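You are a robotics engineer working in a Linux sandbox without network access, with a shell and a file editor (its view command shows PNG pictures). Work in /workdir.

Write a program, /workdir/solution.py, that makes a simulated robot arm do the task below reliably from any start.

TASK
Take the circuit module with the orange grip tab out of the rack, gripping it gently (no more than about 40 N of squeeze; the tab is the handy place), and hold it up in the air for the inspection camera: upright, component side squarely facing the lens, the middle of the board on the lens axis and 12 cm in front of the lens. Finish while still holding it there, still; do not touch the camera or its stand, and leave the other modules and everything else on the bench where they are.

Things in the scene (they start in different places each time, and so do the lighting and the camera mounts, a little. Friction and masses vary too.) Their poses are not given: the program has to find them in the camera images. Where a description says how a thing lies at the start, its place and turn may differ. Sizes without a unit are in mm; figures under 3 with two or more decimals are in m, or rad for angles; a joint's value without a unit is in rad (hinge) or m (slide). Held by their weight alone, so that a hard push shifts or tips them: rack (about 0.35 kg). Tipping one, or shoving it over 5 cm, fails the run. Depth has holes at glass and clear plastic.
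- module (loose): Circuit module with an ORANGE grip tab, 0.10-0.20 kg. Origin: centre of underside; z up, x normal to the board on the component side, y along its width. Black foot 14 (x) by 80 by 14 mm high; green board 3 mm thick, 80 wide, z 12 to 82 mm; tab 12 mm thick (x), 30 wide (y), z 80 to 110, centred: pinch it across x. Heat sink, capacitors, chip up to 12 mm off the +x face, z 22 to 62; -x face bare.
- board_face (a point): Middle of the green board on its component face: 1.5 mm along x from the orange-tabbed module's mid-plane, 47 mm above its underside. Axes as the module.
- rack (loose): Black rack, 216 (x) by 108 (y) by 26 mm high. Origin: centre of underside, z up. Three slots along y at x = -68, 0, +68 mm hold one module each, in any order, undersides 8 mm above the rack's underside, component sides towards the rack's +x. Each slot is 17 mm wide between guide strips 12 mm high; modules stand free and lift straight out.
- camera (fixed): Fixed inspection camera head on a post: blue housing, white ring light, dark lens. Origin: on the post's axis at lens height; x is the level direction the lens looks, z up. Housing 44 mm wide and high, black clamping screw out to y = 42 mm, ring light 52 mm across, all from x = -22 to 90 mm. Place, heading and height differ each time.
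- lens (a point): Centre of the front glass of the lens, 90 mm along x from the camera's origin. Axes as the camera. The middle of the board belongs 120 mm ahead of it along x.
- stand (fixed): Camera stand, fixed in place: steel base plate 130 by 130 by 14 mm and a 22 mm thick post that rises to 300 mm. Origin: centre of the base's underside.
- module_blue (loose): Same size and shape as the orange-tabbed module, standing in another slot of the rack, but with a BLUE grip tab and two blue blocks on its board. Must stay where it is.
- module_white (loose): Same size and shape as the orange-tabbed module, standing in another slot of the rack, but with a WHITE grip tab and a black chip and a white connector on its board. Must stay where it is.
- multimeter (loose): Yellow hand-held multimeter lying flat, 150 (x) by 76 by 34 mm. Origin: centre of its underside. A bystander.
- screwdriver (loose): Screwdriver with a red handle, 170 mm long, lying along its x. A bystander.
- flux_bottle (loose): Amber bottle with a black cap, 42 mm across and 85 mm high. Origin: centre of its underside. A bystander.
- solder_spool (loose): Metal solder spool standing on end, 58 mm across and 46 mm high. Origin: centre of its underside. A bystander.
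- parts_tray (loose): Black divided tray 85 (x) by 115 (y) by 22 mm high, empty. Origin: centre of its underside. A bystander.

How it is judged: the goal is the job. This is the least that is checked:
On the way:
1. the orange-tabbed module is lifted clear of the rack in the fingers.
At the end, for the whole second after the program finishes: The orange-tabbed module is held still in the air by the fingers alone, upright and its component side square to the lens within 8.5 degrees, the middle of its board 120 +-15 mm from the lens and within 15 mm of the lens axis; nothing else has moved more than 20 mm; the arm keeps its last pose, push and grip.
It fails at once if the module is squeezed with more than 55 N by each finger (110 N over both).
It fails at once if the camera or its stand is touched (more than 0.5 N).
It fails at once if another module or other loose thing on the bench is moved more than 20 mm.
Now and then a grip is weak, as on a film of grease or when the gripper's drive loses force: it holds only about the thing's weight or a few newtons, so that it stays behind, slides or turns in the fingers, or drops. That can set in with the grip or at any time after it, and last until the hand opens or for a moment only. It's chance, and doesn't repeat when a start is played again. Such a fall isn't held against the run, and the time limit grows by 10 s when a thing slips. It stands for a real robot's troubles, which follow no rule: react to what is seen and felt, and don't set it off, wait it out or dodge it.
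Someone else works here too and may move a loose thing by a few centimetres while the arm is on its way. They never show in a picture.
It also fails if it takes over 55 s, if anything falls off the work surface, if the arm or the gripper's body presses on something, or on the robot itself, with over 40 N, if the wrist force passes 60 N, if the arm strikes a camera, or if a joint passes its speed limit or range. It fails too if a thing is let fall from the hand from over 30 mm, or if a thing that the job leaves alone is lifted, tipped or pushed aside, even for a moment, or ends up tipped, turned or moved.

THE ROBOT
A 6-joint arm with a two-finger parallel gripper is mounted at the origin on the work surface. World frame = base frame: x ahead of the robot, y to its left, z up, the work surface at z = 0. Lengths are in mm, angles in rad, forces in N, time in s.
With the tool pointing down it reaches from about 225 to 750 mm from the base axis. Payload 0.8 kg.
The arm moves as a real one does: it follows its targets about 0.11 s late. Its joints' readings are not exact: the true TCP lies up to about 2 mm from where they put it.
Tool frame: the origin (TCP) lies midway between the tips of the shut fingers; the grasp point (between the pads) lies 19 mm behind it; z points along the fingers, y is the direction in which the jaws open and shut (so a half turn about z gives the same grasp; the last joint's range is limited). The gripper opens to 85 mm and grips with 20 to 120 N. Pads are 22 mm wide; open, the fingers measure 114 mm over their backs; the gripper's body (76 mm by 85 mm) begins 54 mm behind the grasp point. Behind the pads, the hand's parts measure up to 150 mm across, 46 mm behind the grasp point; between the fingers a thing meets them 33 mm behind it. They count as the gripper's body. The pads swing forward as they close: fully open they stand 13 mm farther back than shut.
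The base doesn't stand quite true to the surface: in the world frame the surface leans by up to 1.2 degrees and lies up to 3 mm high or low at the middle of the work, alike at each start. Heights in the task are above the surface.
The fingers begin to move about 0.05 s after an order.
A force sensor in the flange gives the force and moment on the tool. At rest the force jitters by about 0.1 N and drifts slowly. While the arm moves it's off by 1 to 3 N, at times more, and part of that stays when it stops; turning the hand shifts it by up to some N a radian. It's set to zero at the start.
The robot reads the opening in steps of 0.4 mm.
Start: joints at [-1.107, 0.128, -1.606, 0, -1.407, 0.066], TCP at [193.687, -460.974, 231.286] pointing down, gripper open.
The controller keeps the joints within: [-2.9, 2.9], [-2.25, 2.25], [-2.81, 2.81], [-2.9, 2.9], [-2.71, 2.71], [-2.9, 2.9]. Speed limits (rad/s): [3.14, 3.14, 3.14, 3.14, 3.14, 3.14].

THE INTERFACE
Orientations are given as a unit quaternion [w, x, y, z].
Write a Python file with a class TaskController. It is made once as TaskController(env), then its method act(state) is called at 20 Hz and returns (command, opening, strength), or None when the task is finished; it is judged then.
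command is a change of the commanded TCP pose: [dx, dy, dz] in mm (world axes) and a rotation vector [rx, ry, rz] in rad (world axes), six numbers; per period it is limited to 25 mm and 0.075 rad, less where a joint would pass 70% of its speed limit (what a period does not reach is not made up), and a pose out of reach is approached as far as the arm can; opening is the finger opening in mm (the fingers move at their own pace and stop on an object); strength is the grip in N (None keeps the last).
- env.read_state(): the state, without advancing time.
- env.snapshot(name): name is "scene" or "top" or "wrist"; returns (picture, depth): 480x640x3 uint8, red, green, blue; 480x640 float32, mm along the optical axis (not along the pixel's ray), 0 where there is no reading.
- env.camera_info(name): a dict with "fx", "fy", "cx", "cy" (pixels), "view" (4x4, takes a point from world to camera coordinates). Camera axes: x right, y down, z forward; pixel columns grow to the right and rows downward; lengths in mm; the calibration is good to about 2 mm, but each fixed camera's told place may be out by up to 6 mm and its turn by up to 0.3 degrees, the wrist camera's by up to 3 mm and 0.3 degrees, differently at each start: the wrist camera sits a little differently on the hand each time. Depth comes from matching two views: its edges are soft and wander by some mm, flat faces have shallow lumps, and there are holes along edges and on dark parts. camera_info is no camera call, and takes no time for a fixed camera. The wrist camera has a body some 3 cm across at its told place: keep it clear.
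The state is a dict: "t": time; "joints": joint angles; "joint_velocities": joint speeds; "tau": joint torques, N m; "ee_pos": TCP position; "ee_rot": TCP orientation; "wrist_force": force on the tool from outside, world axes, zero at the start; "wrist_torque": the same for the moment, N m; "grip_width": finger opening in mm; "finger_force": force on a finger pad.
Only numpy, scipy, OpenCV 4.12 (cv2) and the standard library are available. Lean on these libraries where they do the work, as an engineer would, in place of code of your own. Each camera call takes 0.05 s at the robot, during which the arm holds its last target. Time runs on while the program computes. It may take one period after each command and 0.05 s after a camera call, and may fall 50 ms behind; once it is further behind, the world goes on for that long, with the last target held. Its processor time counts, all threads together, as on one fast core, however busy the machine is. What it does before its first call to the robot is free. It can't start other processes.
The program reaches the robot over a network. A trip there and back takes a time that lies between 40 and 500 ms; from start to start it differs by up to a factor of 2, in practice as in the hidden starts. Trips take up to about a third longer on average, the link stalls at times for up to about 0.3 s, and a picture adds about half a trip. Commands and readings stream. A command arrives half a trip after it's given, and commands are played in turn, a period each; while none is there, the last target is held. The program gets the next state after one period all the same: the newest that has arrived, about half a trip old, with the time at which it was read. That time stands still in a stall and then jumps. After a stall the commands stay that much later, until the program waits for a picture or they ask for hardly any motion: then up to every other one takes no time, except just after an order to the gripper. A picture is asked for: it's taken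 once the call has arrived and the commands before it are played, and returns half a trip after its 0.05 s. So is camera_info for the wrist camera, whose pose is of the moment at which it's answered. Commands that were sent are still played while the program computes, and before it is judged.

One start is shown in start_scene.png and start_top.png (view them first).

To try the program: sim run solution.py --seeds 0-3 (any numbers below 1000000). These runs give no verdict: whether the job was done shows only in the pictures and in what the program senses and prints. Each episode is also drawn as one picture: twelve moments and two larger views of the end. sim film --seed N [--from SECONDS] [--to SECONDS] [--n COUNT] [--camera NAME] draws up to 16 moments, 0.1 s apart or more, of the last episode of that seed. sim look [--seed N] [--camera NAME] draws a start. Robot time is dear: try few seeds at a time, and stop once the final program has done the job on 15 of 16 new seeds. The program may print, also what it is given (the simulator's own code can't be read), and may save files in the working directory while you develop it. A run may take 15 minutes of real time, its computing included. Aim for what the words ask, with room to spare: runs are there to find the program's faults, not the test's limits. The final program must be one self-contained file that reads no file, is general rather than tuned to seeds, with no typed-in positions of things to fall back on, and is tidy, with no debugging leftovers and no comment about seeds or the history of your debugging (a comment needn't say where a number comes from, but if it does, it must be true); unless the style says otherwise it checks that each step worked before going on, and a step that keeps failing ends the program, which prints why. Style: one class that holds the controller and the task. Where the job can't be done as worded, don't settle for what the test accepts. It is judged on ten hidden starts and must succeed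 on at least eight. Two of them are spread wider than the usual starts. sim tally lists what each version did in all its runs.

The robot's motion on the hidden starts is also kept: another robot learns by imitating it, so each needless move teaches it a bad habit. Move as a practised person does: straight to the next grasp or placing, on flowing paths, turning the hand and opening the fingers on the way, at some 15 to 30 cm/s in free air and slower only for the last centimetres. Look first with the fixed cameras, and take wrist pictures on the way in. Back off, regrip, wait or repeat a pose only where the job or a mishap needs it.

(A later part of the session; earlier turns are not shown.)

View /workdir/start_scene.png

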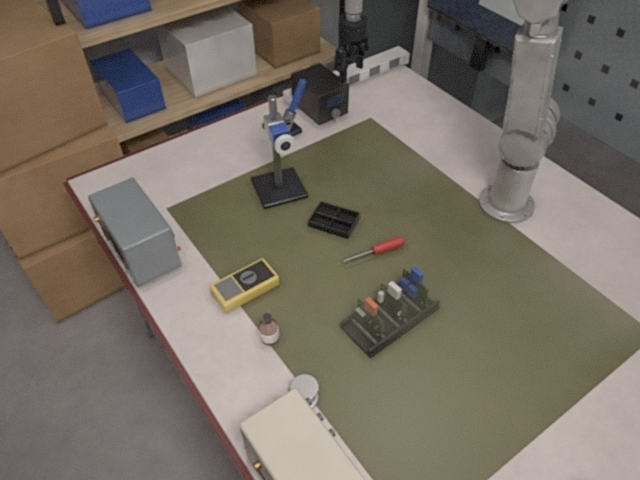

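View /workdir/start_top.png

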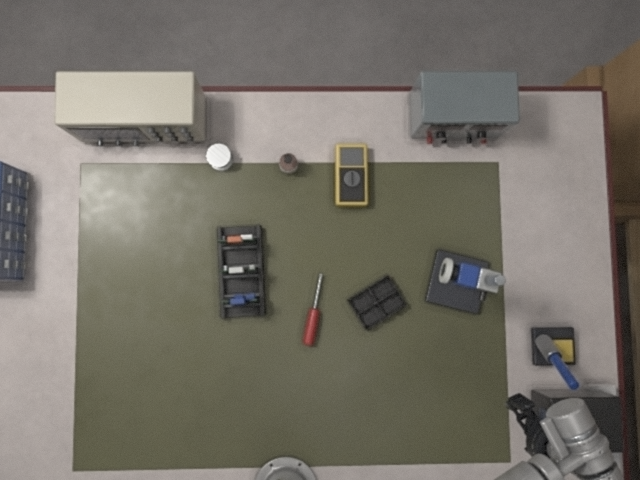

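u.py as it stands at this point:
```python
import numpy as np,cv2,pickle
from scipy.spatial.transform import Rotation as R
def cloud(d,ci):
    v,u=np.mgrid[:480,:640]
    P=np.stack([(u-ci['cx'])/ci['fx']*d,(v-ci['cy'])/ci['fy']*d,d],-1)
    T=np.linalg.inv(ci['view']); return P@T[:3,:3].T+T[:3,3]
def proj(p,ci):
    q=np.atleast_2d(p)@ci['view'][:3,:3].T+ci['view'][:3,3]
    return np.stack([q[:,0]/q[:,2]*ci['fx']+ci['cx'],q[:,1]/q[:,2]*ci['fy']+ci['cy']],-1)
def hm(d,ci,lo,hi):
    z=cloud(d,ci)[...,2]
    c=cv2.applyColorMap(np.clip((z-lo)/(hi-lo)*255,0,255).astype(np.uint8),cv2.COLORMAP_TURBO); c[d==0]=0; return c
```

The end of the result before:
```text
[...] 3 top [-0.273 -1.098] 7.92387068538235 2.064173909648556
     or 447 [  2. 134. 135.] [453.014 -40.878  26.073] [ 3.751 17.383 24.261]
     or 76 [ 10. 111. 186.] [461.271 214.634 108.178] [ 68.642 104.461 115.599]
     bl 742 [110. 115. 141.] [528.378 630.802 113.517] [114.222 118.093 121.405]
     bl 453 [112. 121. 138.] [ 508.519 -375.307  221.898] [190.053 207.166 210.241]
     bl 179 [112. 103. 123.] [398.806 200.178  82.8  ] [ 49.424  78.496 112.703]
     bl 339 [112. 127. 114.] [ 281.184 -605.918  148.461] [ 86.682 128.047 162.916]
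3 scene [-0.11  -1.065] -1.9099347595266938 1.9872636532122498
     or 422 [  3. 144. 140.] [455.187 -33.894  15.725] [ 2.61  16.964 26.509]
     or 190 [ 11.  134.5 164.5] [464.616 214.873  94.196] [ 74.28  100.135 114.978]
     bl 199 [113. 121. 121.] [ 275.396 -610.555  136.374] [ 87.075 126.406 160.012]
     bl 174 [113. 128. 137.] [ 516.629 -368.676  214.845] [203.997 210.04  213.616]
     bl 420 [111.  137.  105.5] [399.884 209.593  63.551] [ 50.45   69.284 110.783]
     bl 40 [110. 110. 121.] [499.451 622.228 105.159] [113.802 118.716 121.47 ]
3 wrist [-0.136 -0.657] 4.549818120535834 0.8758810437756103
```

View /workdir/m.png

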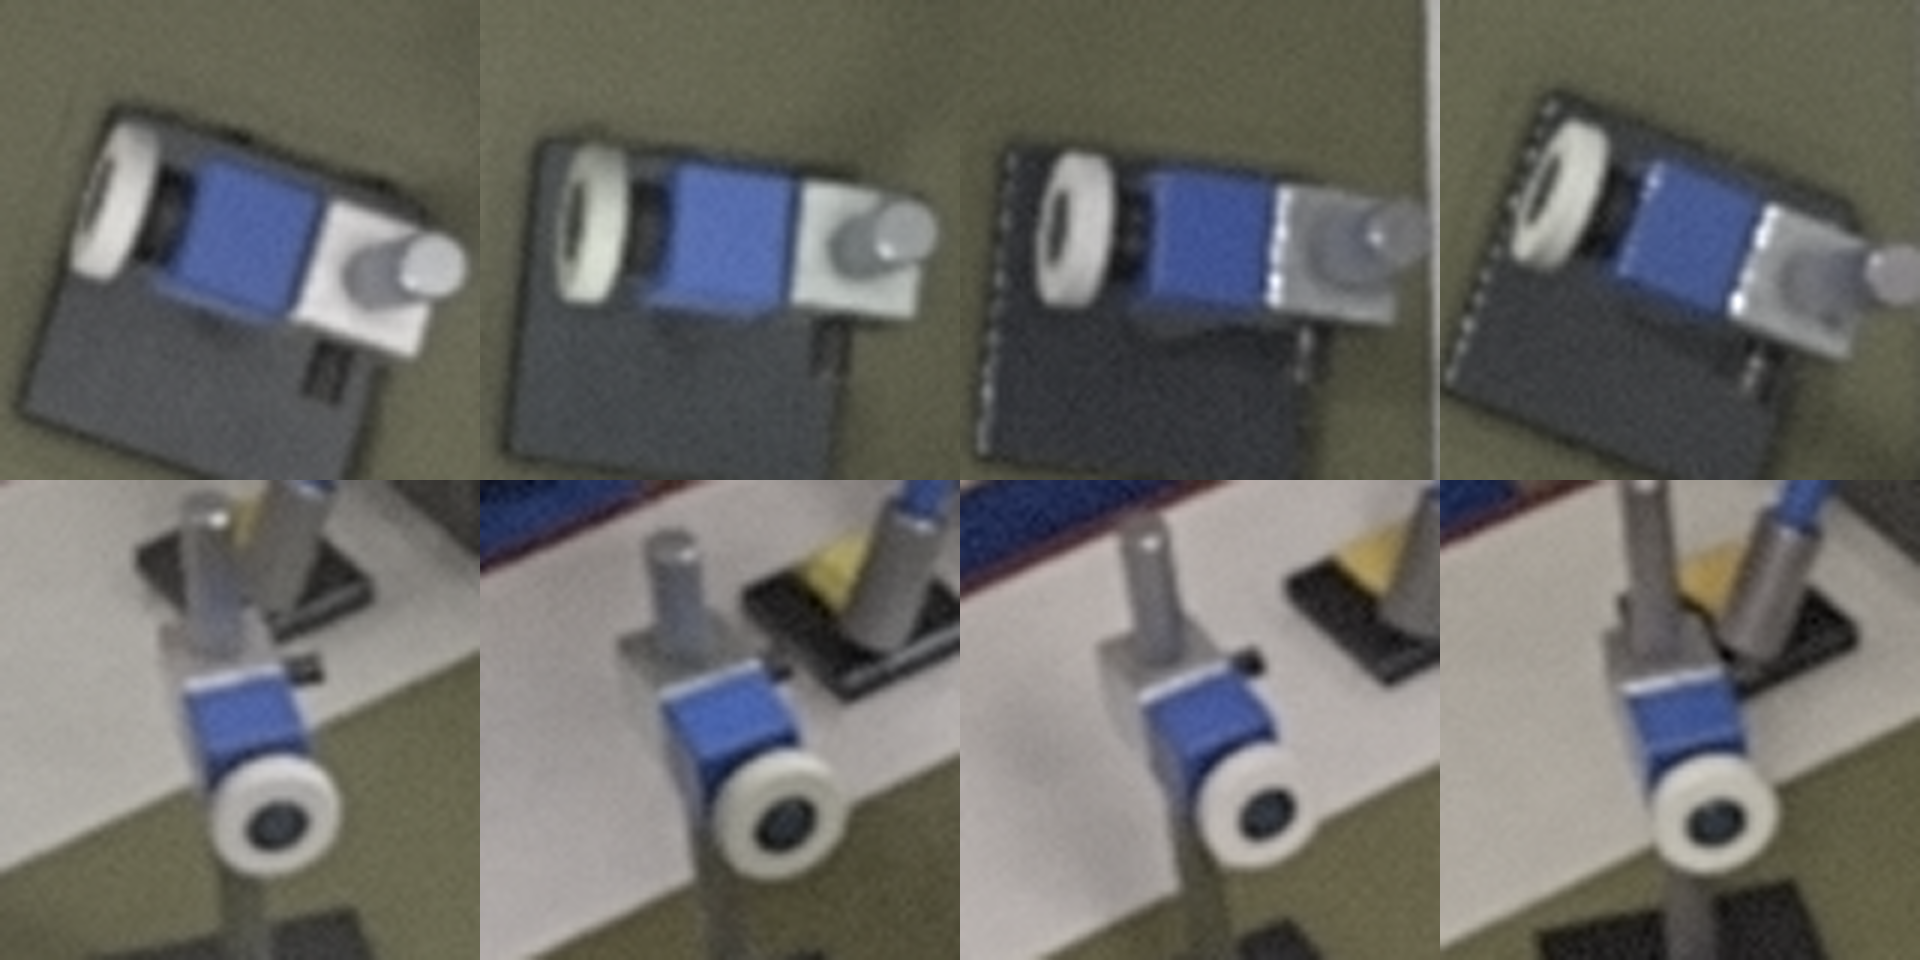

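```bash
cd /workdir; cat > probe2.py <<'E'
import numpy as np, pickle, cv2, os
from scipy.spatial.transform import Rotation as R
def cloud(d,ci):
    v,u=np.mgrid[:480,:640]
    P=np.stack([(u-ci['cx'])/ci['fx']*d,(v-ci['cy'])/ci['fy']*d,d],-1)
    T=np.linalg.inv(ci['view']); return P@T[:3,:3].T+T[:3,3]
class TaskController:
    def __init__(s, env):
        s.env=env; s.g=s.run(); s.log=[]; s.D={}; s.op=85
    def act(s, st):
        s.st=st; s.log.append(st)
        c=next(s.g,None)
        if c is None:
            pickle.dump((s.D,s.log),open(f'/workdir/data/e{os.getpid()}.pkl','wb')); print(os.getpid()); return None
        return c,s.op,32
    def snap(s,k,n='wrist'):
        im,d=s.env.snapshot(n); st=s.env.read_state(); ci=s.env.camera_info(n)
        s.D[k]=(im,d,ci,st); return im,d,ci
    def go(s,p,yaw,T):
        p0,y0=s.p.copy(),s.y; n=int(T*20)
        for i in range(1,n+1):
            u=i/n; u=u*u*(3-2*u); q=p0+(p-p0)*u; y=y0+(yaw-y0)*u
            c=np.r_[q-s.p,0,0,y-s.y]; s.p,s.y=q,y; yield c
        for i in range(3): yield np.zeros(6)
    def tab(s,im,d,ci):
        P=cloud(d,ci); h=cv2.cvtColor(im,cv2.COLOR_RGB2HSV)
        m=(h[...,0]>6)&(h[...,0]<17)&(h[...,1]>90)&(h[...,2]>100)&(P[...,2]>105)&(P[...,2]<135)&(P[...,0]>250)&(abs(P[...,1])<400)&(d>0)
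        Q=P[m]; Q=Q[np.linalg.norm(Q-np.median(Q,0),axis=1)<25]; Q=Q[Q[:,2]>np.percentile(Q[:,2],80)-5]
        c=Q.mean(0); v=np.linalg.svd(Q[:,:2]-c[:2],full_matrices=False)[2][0]; v*=np.sign(v[1])
        return c,np.arctan2(v[1],v[0])
    def run(s):
        s.p=s.st['ee_pos'].copy(); s.y=-1.173
        im,d,ci=s.snap('top','top'); s.snap('scene','scene')
        c,y=s.tab(im,d,ci); print(c,y)
        P=cloud(d,ci); h=cv2.cvtColor(im,cv2.COLOR_RGB2HSV).astype(int)
        b=(abs(h[...,0]-112)<12)&(h[...,1]>80)&(P[...,2]>180)&(P[...,0]>330)&(P[...,1]<0)&(d>0)
        B=np.median(P[b],0); Q=P[(d>0)&(np.linalg.norm(P[...,:2]-B[:2],axis=-1)<80)&(abs(P[...,2]-B[2])<8)]
        w=(d>0)&(np.linalg.norm(P[...,:2]-B[:2],axis=-1)<55)&(abs(P[...,2]-B[2])<20)&(h[...,2]>130)&(h[...,1]<50)&(P[...,1]>B[1]+25)
        v=P[w].mean(0)[:2]-B[:2]; v/=np.linalg.norm(v); hd=np.arctan2(v[1],v[0]); print(B,hd)
        s.op=48
        yield from s.go(c+[0,0,120],y,3.5); s.snap('h120')
        yield from s.go(c+[0,0,55],y,.7); c,y=s.tab(*s.snap('h55')); print(c,y)
        yield from s.go(c+[0,0,12],y,.7); s.snap('h12')
        yield from s.go(c+[0,0,-30],y,.8); s.op=0
        for i in range(25): yield np.zeros(6)
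        s.snap('grip')
        yield from s.go(c+[0,0,110],y,1.3); s.snap('lift')
        G=np.r_[B[:2]+v*(47+121.5),B[2]-22+33]; gy=hd-np.pi/2
        yield from s.go(G+np.r_[v*90,20],gy+.7,2); s.snap('a90')
        yield from s.go(G+np.r_[v*30,20],gy+.2,.8); s.snap('a30')
        yield from s.go(G,gy,.7); s.snap('fin'); s.snap('fin_top','top'); s.snap('fin_scene','scene')
E
sim run probe2.py --seeds 0-1
```

```text
seed 0: ran (20.72 s, 0.06 s of it while the program computed)
  peaks (forces smoothed over 0.04 s; joint_speed as a share of its limit): {'wrist_N': 2.49, 'joint_speed': 0.22}
  printed:
    [552.85901339  95.65891838 117.7826261 ] 1.0427065598063676
    [ 518.97487661 -311.22894189  237.02822882] 1.2897799192541717
    [548.92631946  96.26681376 116.63391999] 1.2230909154485756
    1883
seed 1: ran (20.7 s, 0.06 s of it while the program computed)
  peaks (forces smoothed over 0.04 s; joint_speed as a share of its limit): {'wrist_N': 3.02, 'joint_speed': 0.24}
  printed:
    [514.4717545  153.64580797 112.29203309] 1.8871649284030771
    [ 551.98016937 -332.05762603  250.33032861] 1.4020498538418753
    [519.88278049 141.91231689 116.37646281] 1.8962460149399094
    1884
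seed 0 drawn, picture: /workdir/pics/film_6_0.png
seed 1 drawn, picture: /workdir/pics/film_6_1.png
2 run
```

```bash
cd /workdir; python3 -c "
from u import *
np.set_printoptions(precision=2,suppress=True,linewidth=160)
D,L=pickle.load(open('data/e1883.pkl','rb'))
ks=['h55','grip','lift','a90','a30','fin']
A=[D[k][0][...,::-1] for k in ks]
B=[hm(D[k][1],D[k][2],D[k][3]['ee_pos'][2]-150,D[k][3]['ee_pos'][2]+50) for k in ks]
cv2.imwrite('m.png',np.vstack([np.hstack(A[:3]),np.hstack(B[:3]),np.hstack(A[3:]),np.hstack(B[3:])]))
for s in L[95:175:2]: print(round(s['t'],2),s['ee_pos'],round(s['grip_width'],1),round(s['finger_force'],1),s['wrist_force'],s['wrist_torque'],s['joints'])
for k in ks: print(k,D[k][3]['t'],D[k][3]['ee_pos'],D[k][3]['wrist_force'])
"
```

View /workdir/m.png

View /workdir/pics/film_6_0.png

```text
6.76 [553.02  95.35 173.12] 47.8 0.0 [-5.1  -6.26  0.39] [-0.22  0.17  0.08] [ 0.23  0.33 -1.5  -0.   -1.31 -0.81]
6.84 [553.19  95.39 172.8 ] 47.8 0.0 [-5.05 -6.24  0.4 ] [-0.22  0.16  0.08] [ 0.23  0.33 -1.5  -0.   -1.31 -0.82]
6.93 [553.15  95.43 170.25] 47.8 0.0 [-4.91 -6.29  1.33] [-0.21  0.16  0.08] [ 0.23  0.33 -1.51 -0.   -1.3  -0.83]
7.03 [552.36  95.49 163.57] 47.8 0.0 [-4.38 -7.44  0.25] [-0.22  0.17  0.08] [ 0.23  0.33 -1.52 -0.   -1.29 -0.85]
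7.11 [551.6   95.5  158.12] 47.8 0.0 [-5.23 -6.12  0.85] [-0.22  0.18  0.08] [ 0.23  0.33 -1.53 -0.   -1.28 -0.88]
7.24 [550.6   95.68 146.29] 47.8 0.0 [-4.28 -6.45 -0.3 ] [-0.23  0.15  0.08] [ 0.23  0.34 -1.54 -0.   -1.26 -0.92]
7.34 [549.62  95.75 137.66] 47.8 0.0 [-4.   -7.47  0.19] [-0.23  0.16  0.08] [ 0.23  0.35 -1.56 -0.   -1.24 -0.95]
8.03 [549.07  95.93 129.08] 47.8 0.0 [-4.46 -7.15  0.24] [-0.23  0.13  0.07] [ 0.23  0.35 -1.57 -0.   -1.22 -0.99]
8.12 [549.07  95.93 129.08] 47.8 0.0 [-4.32 -6.9   0.24] [-0.23  0.15  0.08] [ 0.23  0.35 -1.57 -0.   -1.22 -0.99]
8.24 [549.13  95.95 129.08] 47.8 0.0 [-4.39 -6.9   0.56] [-0.23  0.16  0.08] [ 0.23  0.35 -1.57 -0.   -1.22 -0.99]
8.34 [549.31  95.99 128.78] 47.8 0.0 [-4.61 -6.97  1.11] [-0.25  0.15  0.08] [ 0.23  0.35 -1.57 -0.   -1.22 -0.99]
8.43 [549.43  96.02 126.37] 47.8 0.0 [-4.91 -7.48  0.77] [-0.23  0.15  0.07] [ 0.23  0.35 -1.57 -0.   -1.21 -0.99]
8.51 [549.35  96.   122.42] 47.8 0.0 [-4.55 -6.31  0.42] [-0.24  0.15  0.09] [ 0.23  0.36 -1.58 -0.   -1.21 -0.99]
8.62 [549.09  95.94 114.13] 47.8 0.0 [-4.53 -8.02 -0.04] [-0.25  0.17  0.1 ] [ 0.23  0.37 -1.58 -0.   -1.19 -0.99]
8.73 [548.96  95.9  105.6 ] 47.8 0.0 [-3.83 -7.    0.72] [-0.25  0.15  0.07] [ 0.23  0.38 -1.59 -0.   -1.17 -0.99]
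8.84 [548.89  95.89  97.54] 47.8 0.0 [-4.78 -7.02  0.11] [-0.23  0.17  0.07] [ 0.23  0.38 -1.6  -0.   -1.16 -0.99]
8.94 [548.85  95.88  91.53] 47.8 0.0 [-4.89 -7.5   0.04] [-0.24  0.17  0.07] [ 0.23  0.39 -1.61 -0.   -1.14 -0.99]
9.05 [548.82  95.87  87.7 ] 47.8 0.0 [-4.99 -7.68 -0.02] [-0.25  0.16  0.09] [ 0.23  0.4  -1.61 -0.   -1.14 -0.99]
9.15 [548.94  95.9   87.03] 47.8 0.0 [-4.72 -7.42  0.38] [-0.25  0.16  0.08] [ 0.23  0.4  -1.61 -0.   -1.14 -0.99]
9.22 [549.01  95.92  87.02] 43.1 0.0 [-4.87 -7.58  0.04] [-0.25  0.16  0.08] [ 0.23  0.4  -1.61 -0.   -1.13 -0.99]
9.33 [549.04  95.93  87.03] 27.0 0.0 [-4.78 -7.18  0.26] [-0.24  0.17  0.07] [ 0.23  0.4  -1.61 -0.   -1.13 -0.99]
9.45 [549.11  95.96  87.07] 11.4 35.2 [-2.21 -8.41 -0.07] [-0.37 -0.09  0.09] [ 0.23  0.4  -1.61 -0.   -1.13 -0.99]
9.54 [549.11  95.97  87.06] 11.4 35.7 [-4.89 -7.35  1.93] [-0.23  0.2   0.08] [ 0.23  0.4  -1.61 -0.   -1.13 -0.99]
9.65 [549.11  95.97  87.06] 11.4 35.7 [-5.01 -7.65  2.24] [-0.24  0.19  0.09] [ 0.23  0.4  -1.61 -0.   -1.13 -0.99]
9.74 [549.11  95.97  87.06] 11.4 35.7 [-5.44 -7.33  2.12] [-0.25  0.19  0.1 ] [ 0.23  0.4  -1.61 -0.   -1.13 -0.99]
9.83 [549.1   95.97  87.06] 11.4 35.7 [-5.03 -7.63  2.25] [-0.25  0.2   0.08] [ 0.23  0.4  -1.61 -0.   -1.13 -0.99]
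9.94 [549.11  95.97  87.06] 11.4 35.7 [-4.74 -7.34  1.93] [-0.25  0.2   0.08] [ 0.23  0.4  -1.61 -0.   -1.13 -0.99]
10.04 [549.1   95.98  87.06] 11.4 35.7 [-5.14 -7.46  2.26] [-0.25  0.19  0.09] [ 0.23  0.4  -1.61 -0.   -1.13 -0.99]
10.13 [549.11  95.97  87.06] 11.4 35.7 [-4.75 -7.7   2.01] [-0.25  0.19  0.07] [ 0.23  0.4  -1.61 -0.   -1.13 -0.99]
10.92 [549.11  95.97  87.06] 11.4 35.7 [-4.84 -7.44  2.09] [-0.26  0.19  0.08] [ 0.23  0.4  -1.61 -0.   -1.13 -0.99]
11.02 [549.11  95.97  87.06] 11.4 35.7 [-4.87 -7.49  1.98] [-0.25  0.19  0.08] [ 0.23  0.4  -1.61 -0.   -1.13 -0.99]
11.09 [549.11  95.97  87.06] 11.4 35.7 [-4.88 -7.16  2.23] [-0.24  0.19  0.08] [ 0.23  0.4  -1.61 -0.   -1.13 -0.99]
11.22 [548.13  95.75  88.11] 11.4 35.1 [-5.22 -6.86 -3.3 ] [-0.25  0.17  0.08] [ 0.23  0.4  -1.61 -0.   -1.14 -0.99]
11.32 [547.73  95.66  94.15] 11.4 35.1 [-5.22 -7.71 -2.93] [-0.25  0.16  0.08] [ 0.23  0.39 -1.6  -0.   -1.15 -0.99]
11.41 [548.44  95.83 103.88] 11.4 35.1 [-4.19 -8.03 -3.15] [-0.25  0.16  0.09] [ 0.23  0.38 -1.6  -0.   -1.17 -0.99]
11.47 [548.88  95.93 111.88] 11.4 35.1 [-4.35 -7.24 -3.91] [-0.25  0.14  0.08] [ 0.23  0.37 -1.59 -0.   -1.19 -0.99]
11.62 [548.98  95.95 131.42] 11.4 35.1 [-5.23 -7.6  -2.18] [-0.25  0.17  0.08] [ 0.23  0.35 -1.57 -0.   -1.23 -0.99]
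11.7 [549.22  96.01 143.7 ] 11.4 35.1 [-4.75 -7.69 -2.36] [-0.25  0.14  0.07] [ 0.23  0.34 -1.55 -0.   -1.25 -0.99]
11.77 [549.15  96.   153.9 ] 11.4 35.1 [-4.8  -7.79 -2.43] [-0.25  0.15  0.09] [ 0.23  0.33 -1.54 -0.   -1.27 -0.99]
11.91 [549.21  96.01 176.48] 11.4 35.1 [-4.01 -7.34 -1.59] [-0.25  0.15  0.07] [ 0.23  0.31 -1.51 -0.   -1.32 -0.99]
h55 6.25 [552.97  95.34 173.12] [-5.11 -6.15  0.22]
grip 10.5417 [549.11  95.97  87.06] [-4.8  -7.36  2.1 ]
lift 12.65 [548.96  95.95 226.88] [-4.34 -7.05 -2.14]
a90 15.4417 [590.72 -63.05 268.42] [-5.83 -3.36 -1.82]
a30 16.9167 [ 574.21 -121.01  268.34] [-4.32 -1.32 -1.89]
fin 18.3333 [ 565.85 -149.62  248.78] [-3.66 -0.89 -1.84]
```

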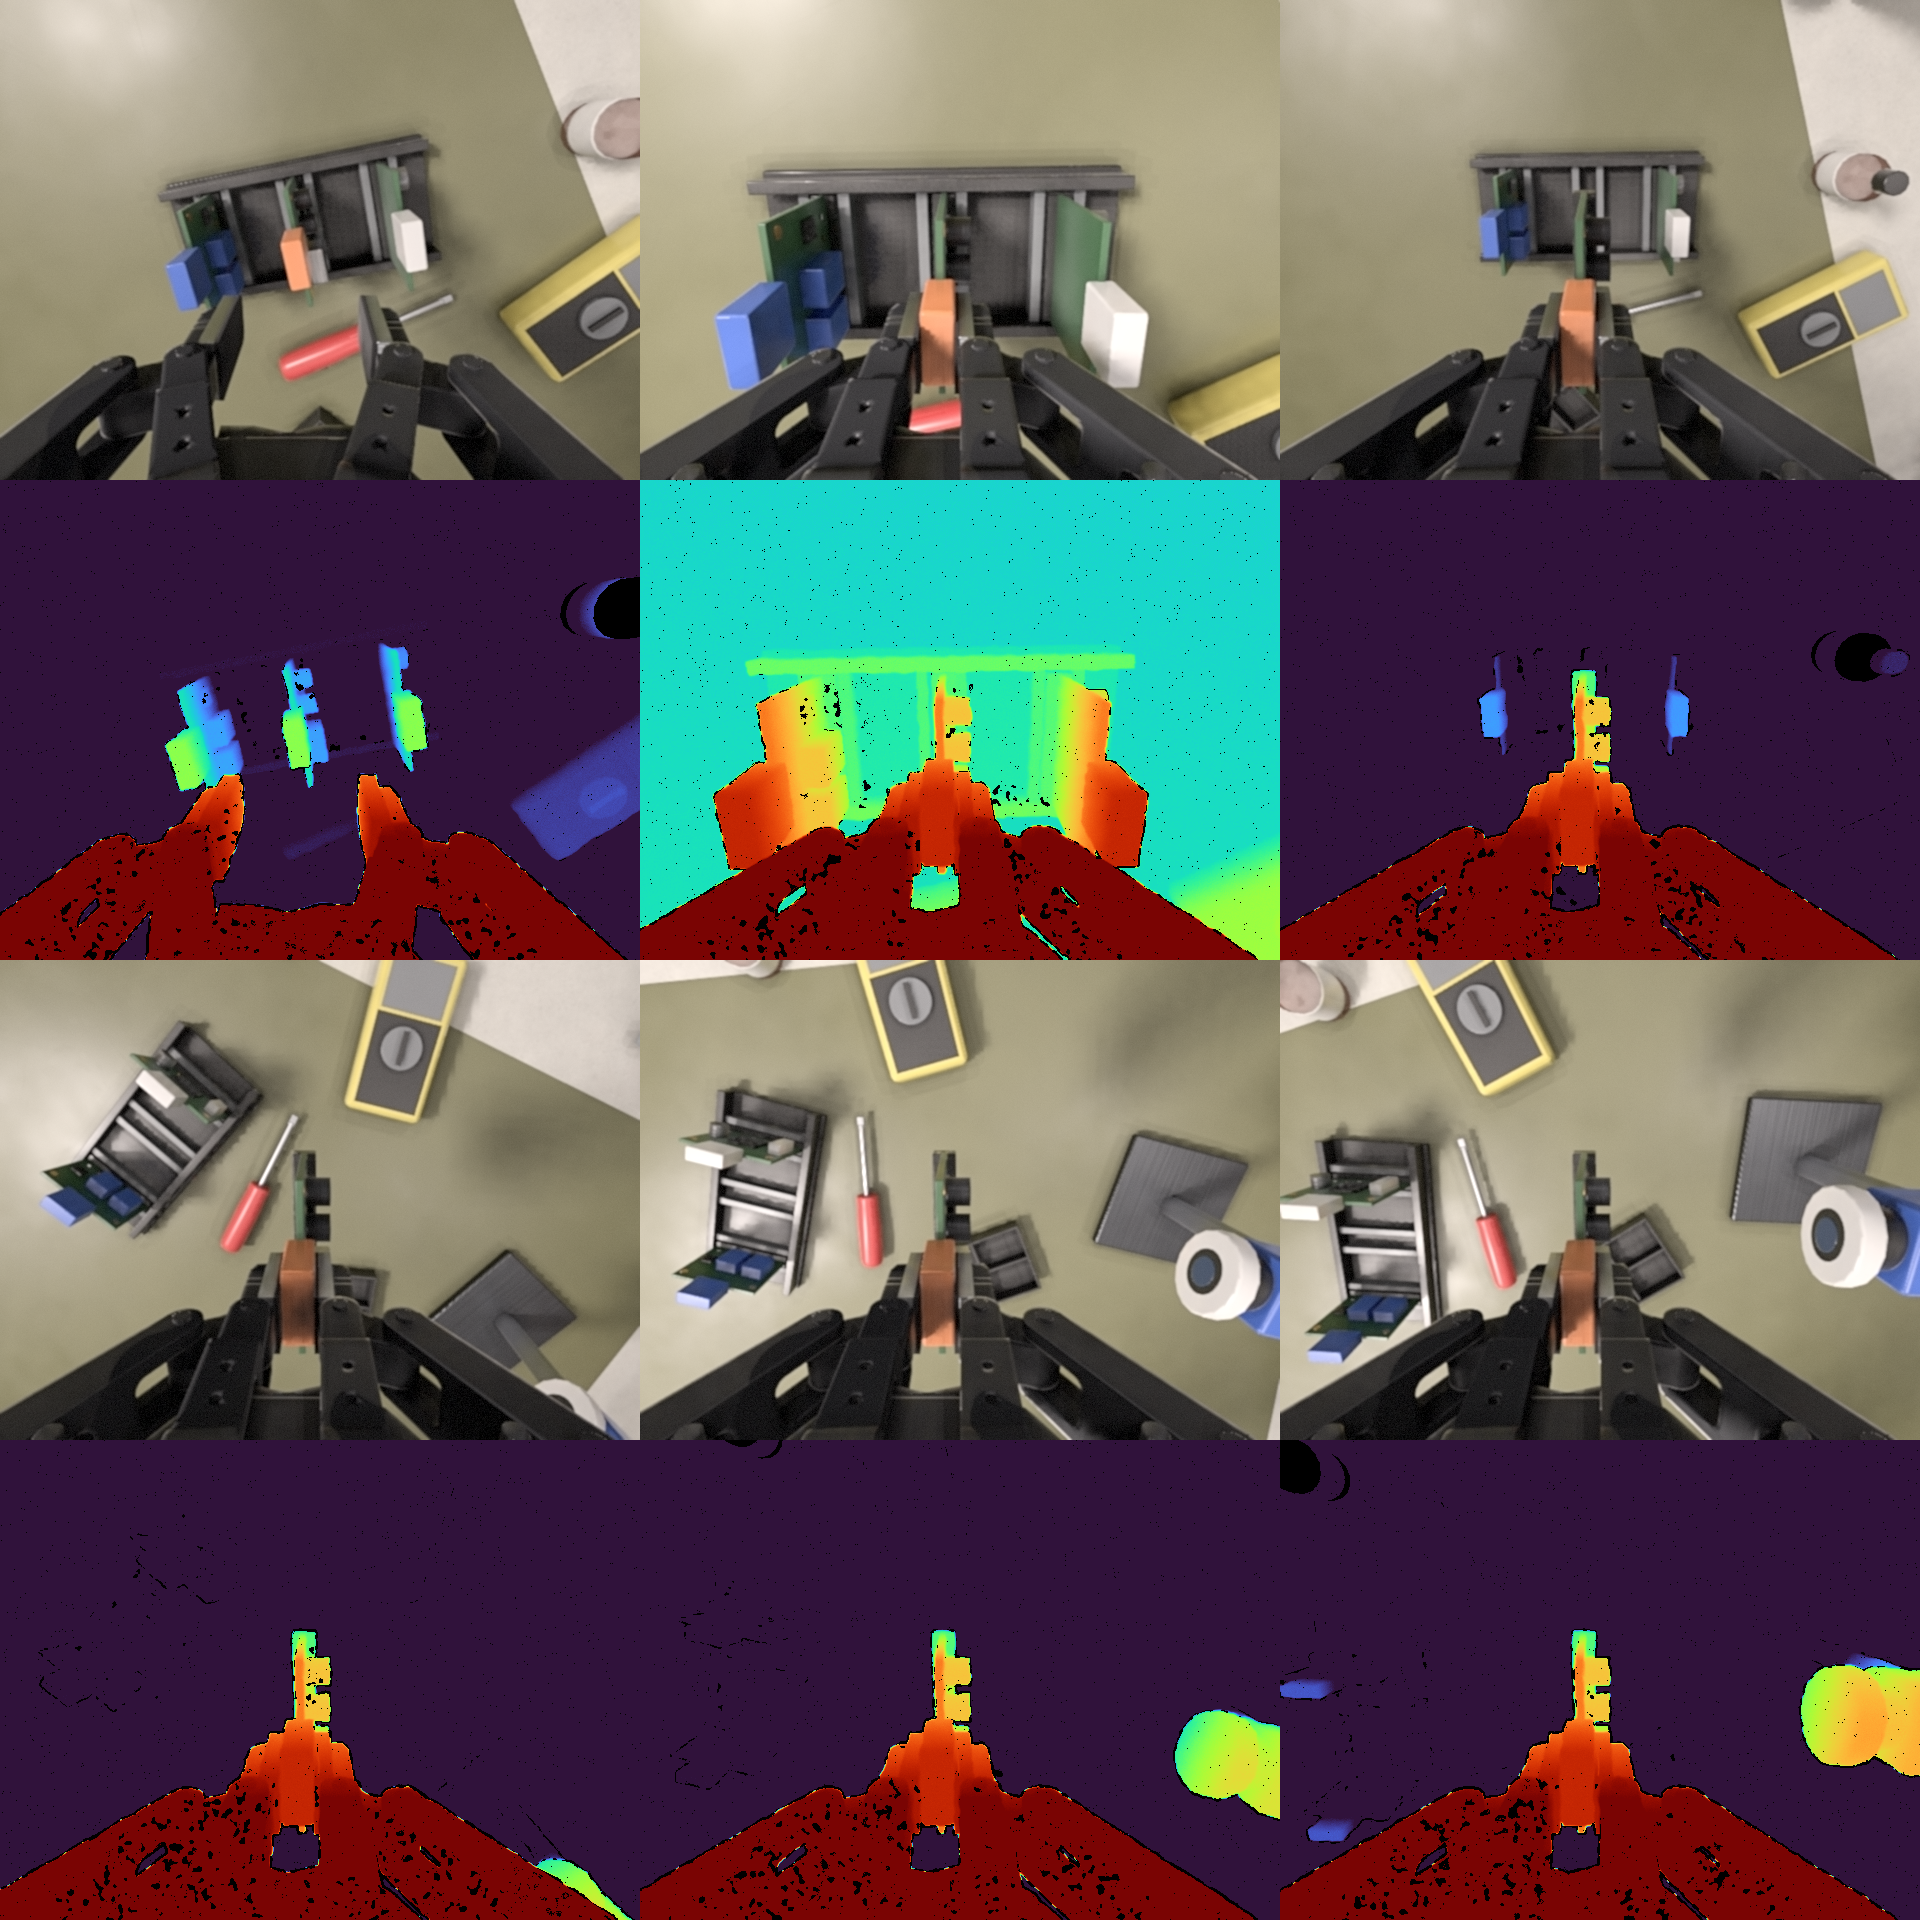

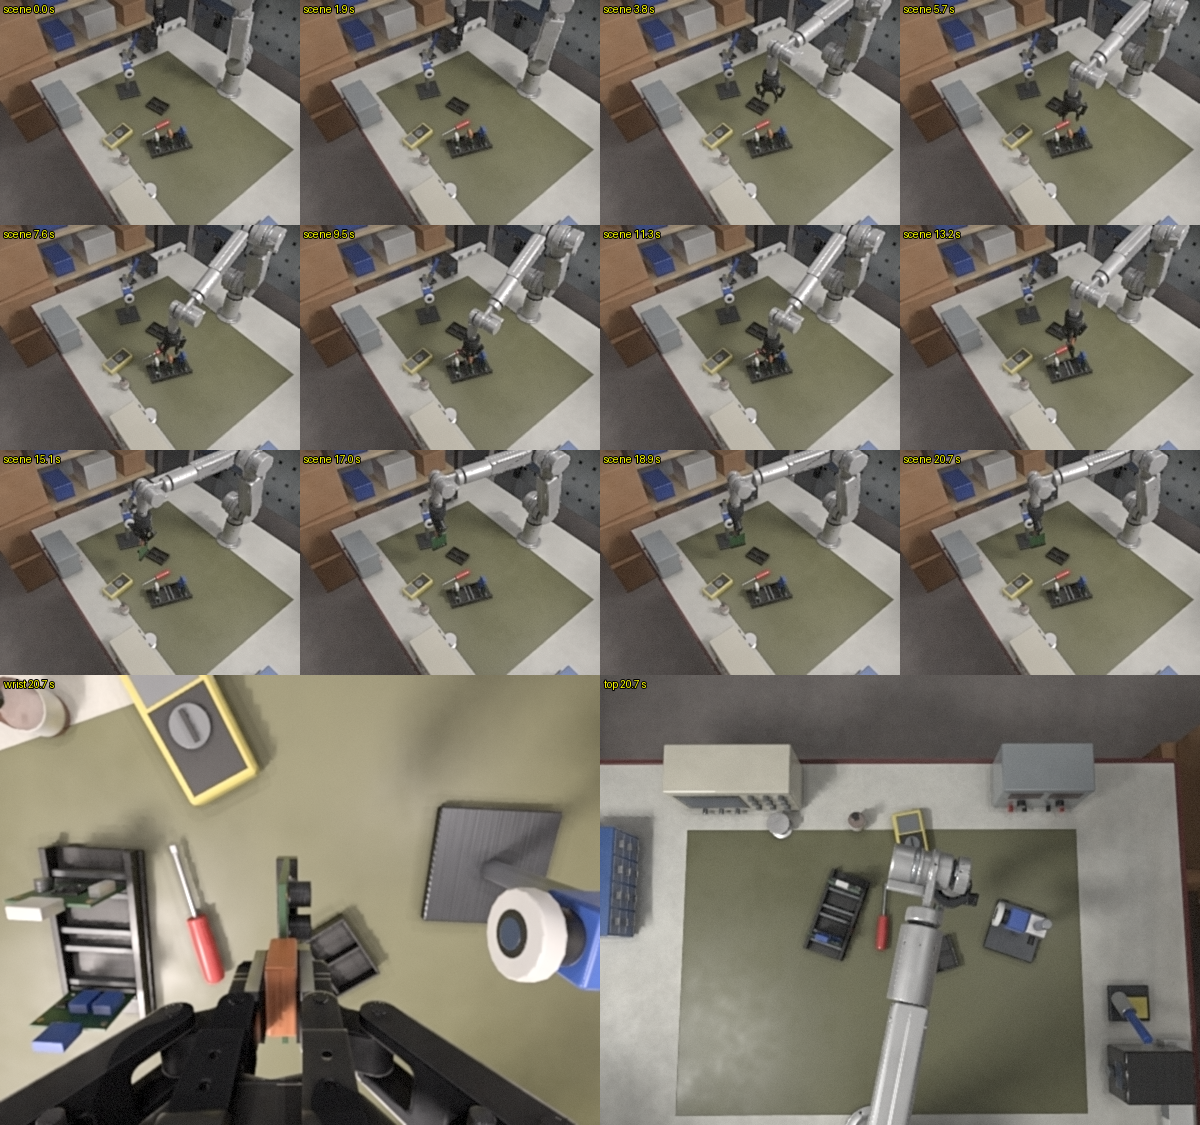

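```bash
cd /workdir; cat >> u.py <<'E'
np.set_printoptions(precision=2,suppress=True,linewidth=170)
def TT(st):
    q=st['ee_rot'];T=np.eye(4);T[:3,:3]=R.from_quat([*q[1:],q[0]]).as_matrix();T[:3,3]=st['ee_pos'];return T
def tr(T,P): return P@T[:3,:3].T+T[:3,3]
def scat(P,C,ax,lim,sc):
    (a0,a1),(b0,b1)=lim; im=np.full((int((b1-b0)*sc),int((a1-a0)*sc),3),(90,40,90),np.uint8)
    for g in range(-300,300,10):
        cv2.line(im,(int((g-a0)*sc),0),(int((g-a0)*sc),9999),(150,90,150) if g else (0,255,255)); cv2.line(im,(0,int((g-b0)*sc)),(9999,int((g-b0)*sc)),(150,90,150) if g else (0,255,255))
    for p,c in zip(P,C): cv2.circle(im,(int((p[ax[0]]-a0)*sc),int((p[ax[1]]-b0)*sc)),1,tuple(int(x) for x in c[::-1]),-1)
    return im
E
cat > a2.py <<'E'
from u import *
rows=[]
for f in ('e1883','e1884'):
  D,L=pickle.load(open(f'data/{f}.pkl','rb'))
  for k in ('h120','h55','a90','fin'):
    im,d,ci,st=D[k]; print(k,np.linalg.inv(ci['view']@TT(st))[:3,3],np.abs(st['joint_velocities']).max())
  r=[]
  for k,ax in (('h55',(1,2)),('fin',(1,2)),('fin',(0,2))):
    im,d,ci,st=D[k]; P=tr(np.linalg.inv(TT(st)),cloud(d,ci)); m=(d>0)&(abs(P[...,1])<(50 if ax[0] else 8))&(abs(P[...,0])<60)&(P[...,2]<90)
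    r.append(scat(P[m],im[m],ax,((-50,50),(-60,90)),4))
  im,d,ci,st=D['fin']; P=tr(np.linalg.inv(TT(st)),cloud(d,ci))-[0,120,30]; m=(d>0)&(abs(P[...,1])<70)&(abs(P[...,0])<60)&(P[...,2]<40)
  r.append(scat(P[m],im[m],(1,0),((-20,80),(-37.5,37.5)),8))
  rows.append(np.hstack(r))
cv2.imwrite('m.png',np.vstack(rows))
E
python3 a2.py
```

View /workdir/m.png

```text
h120 [  74.35    8.93 -142.58] 0.0013999835784122483
h55 [  74.3     8.88 -142.48] 0.000620949923714087
a90 [  74.31    8.88 -142.55] 0.0009238868042241424
fin [  74.3     8.88 -142.47] 0.0034182741848143403
h120 [  74.3     9.   -142.51] 0.0020471379821135533
h55 [  74.29    8.88 -142.47] 0.0013115245113002303
a90 [  74.37    8.93 -142.4 ] 0.0014553132550884575
fin [  74.3     8.87 -142.47] 0.001714135013637852
```

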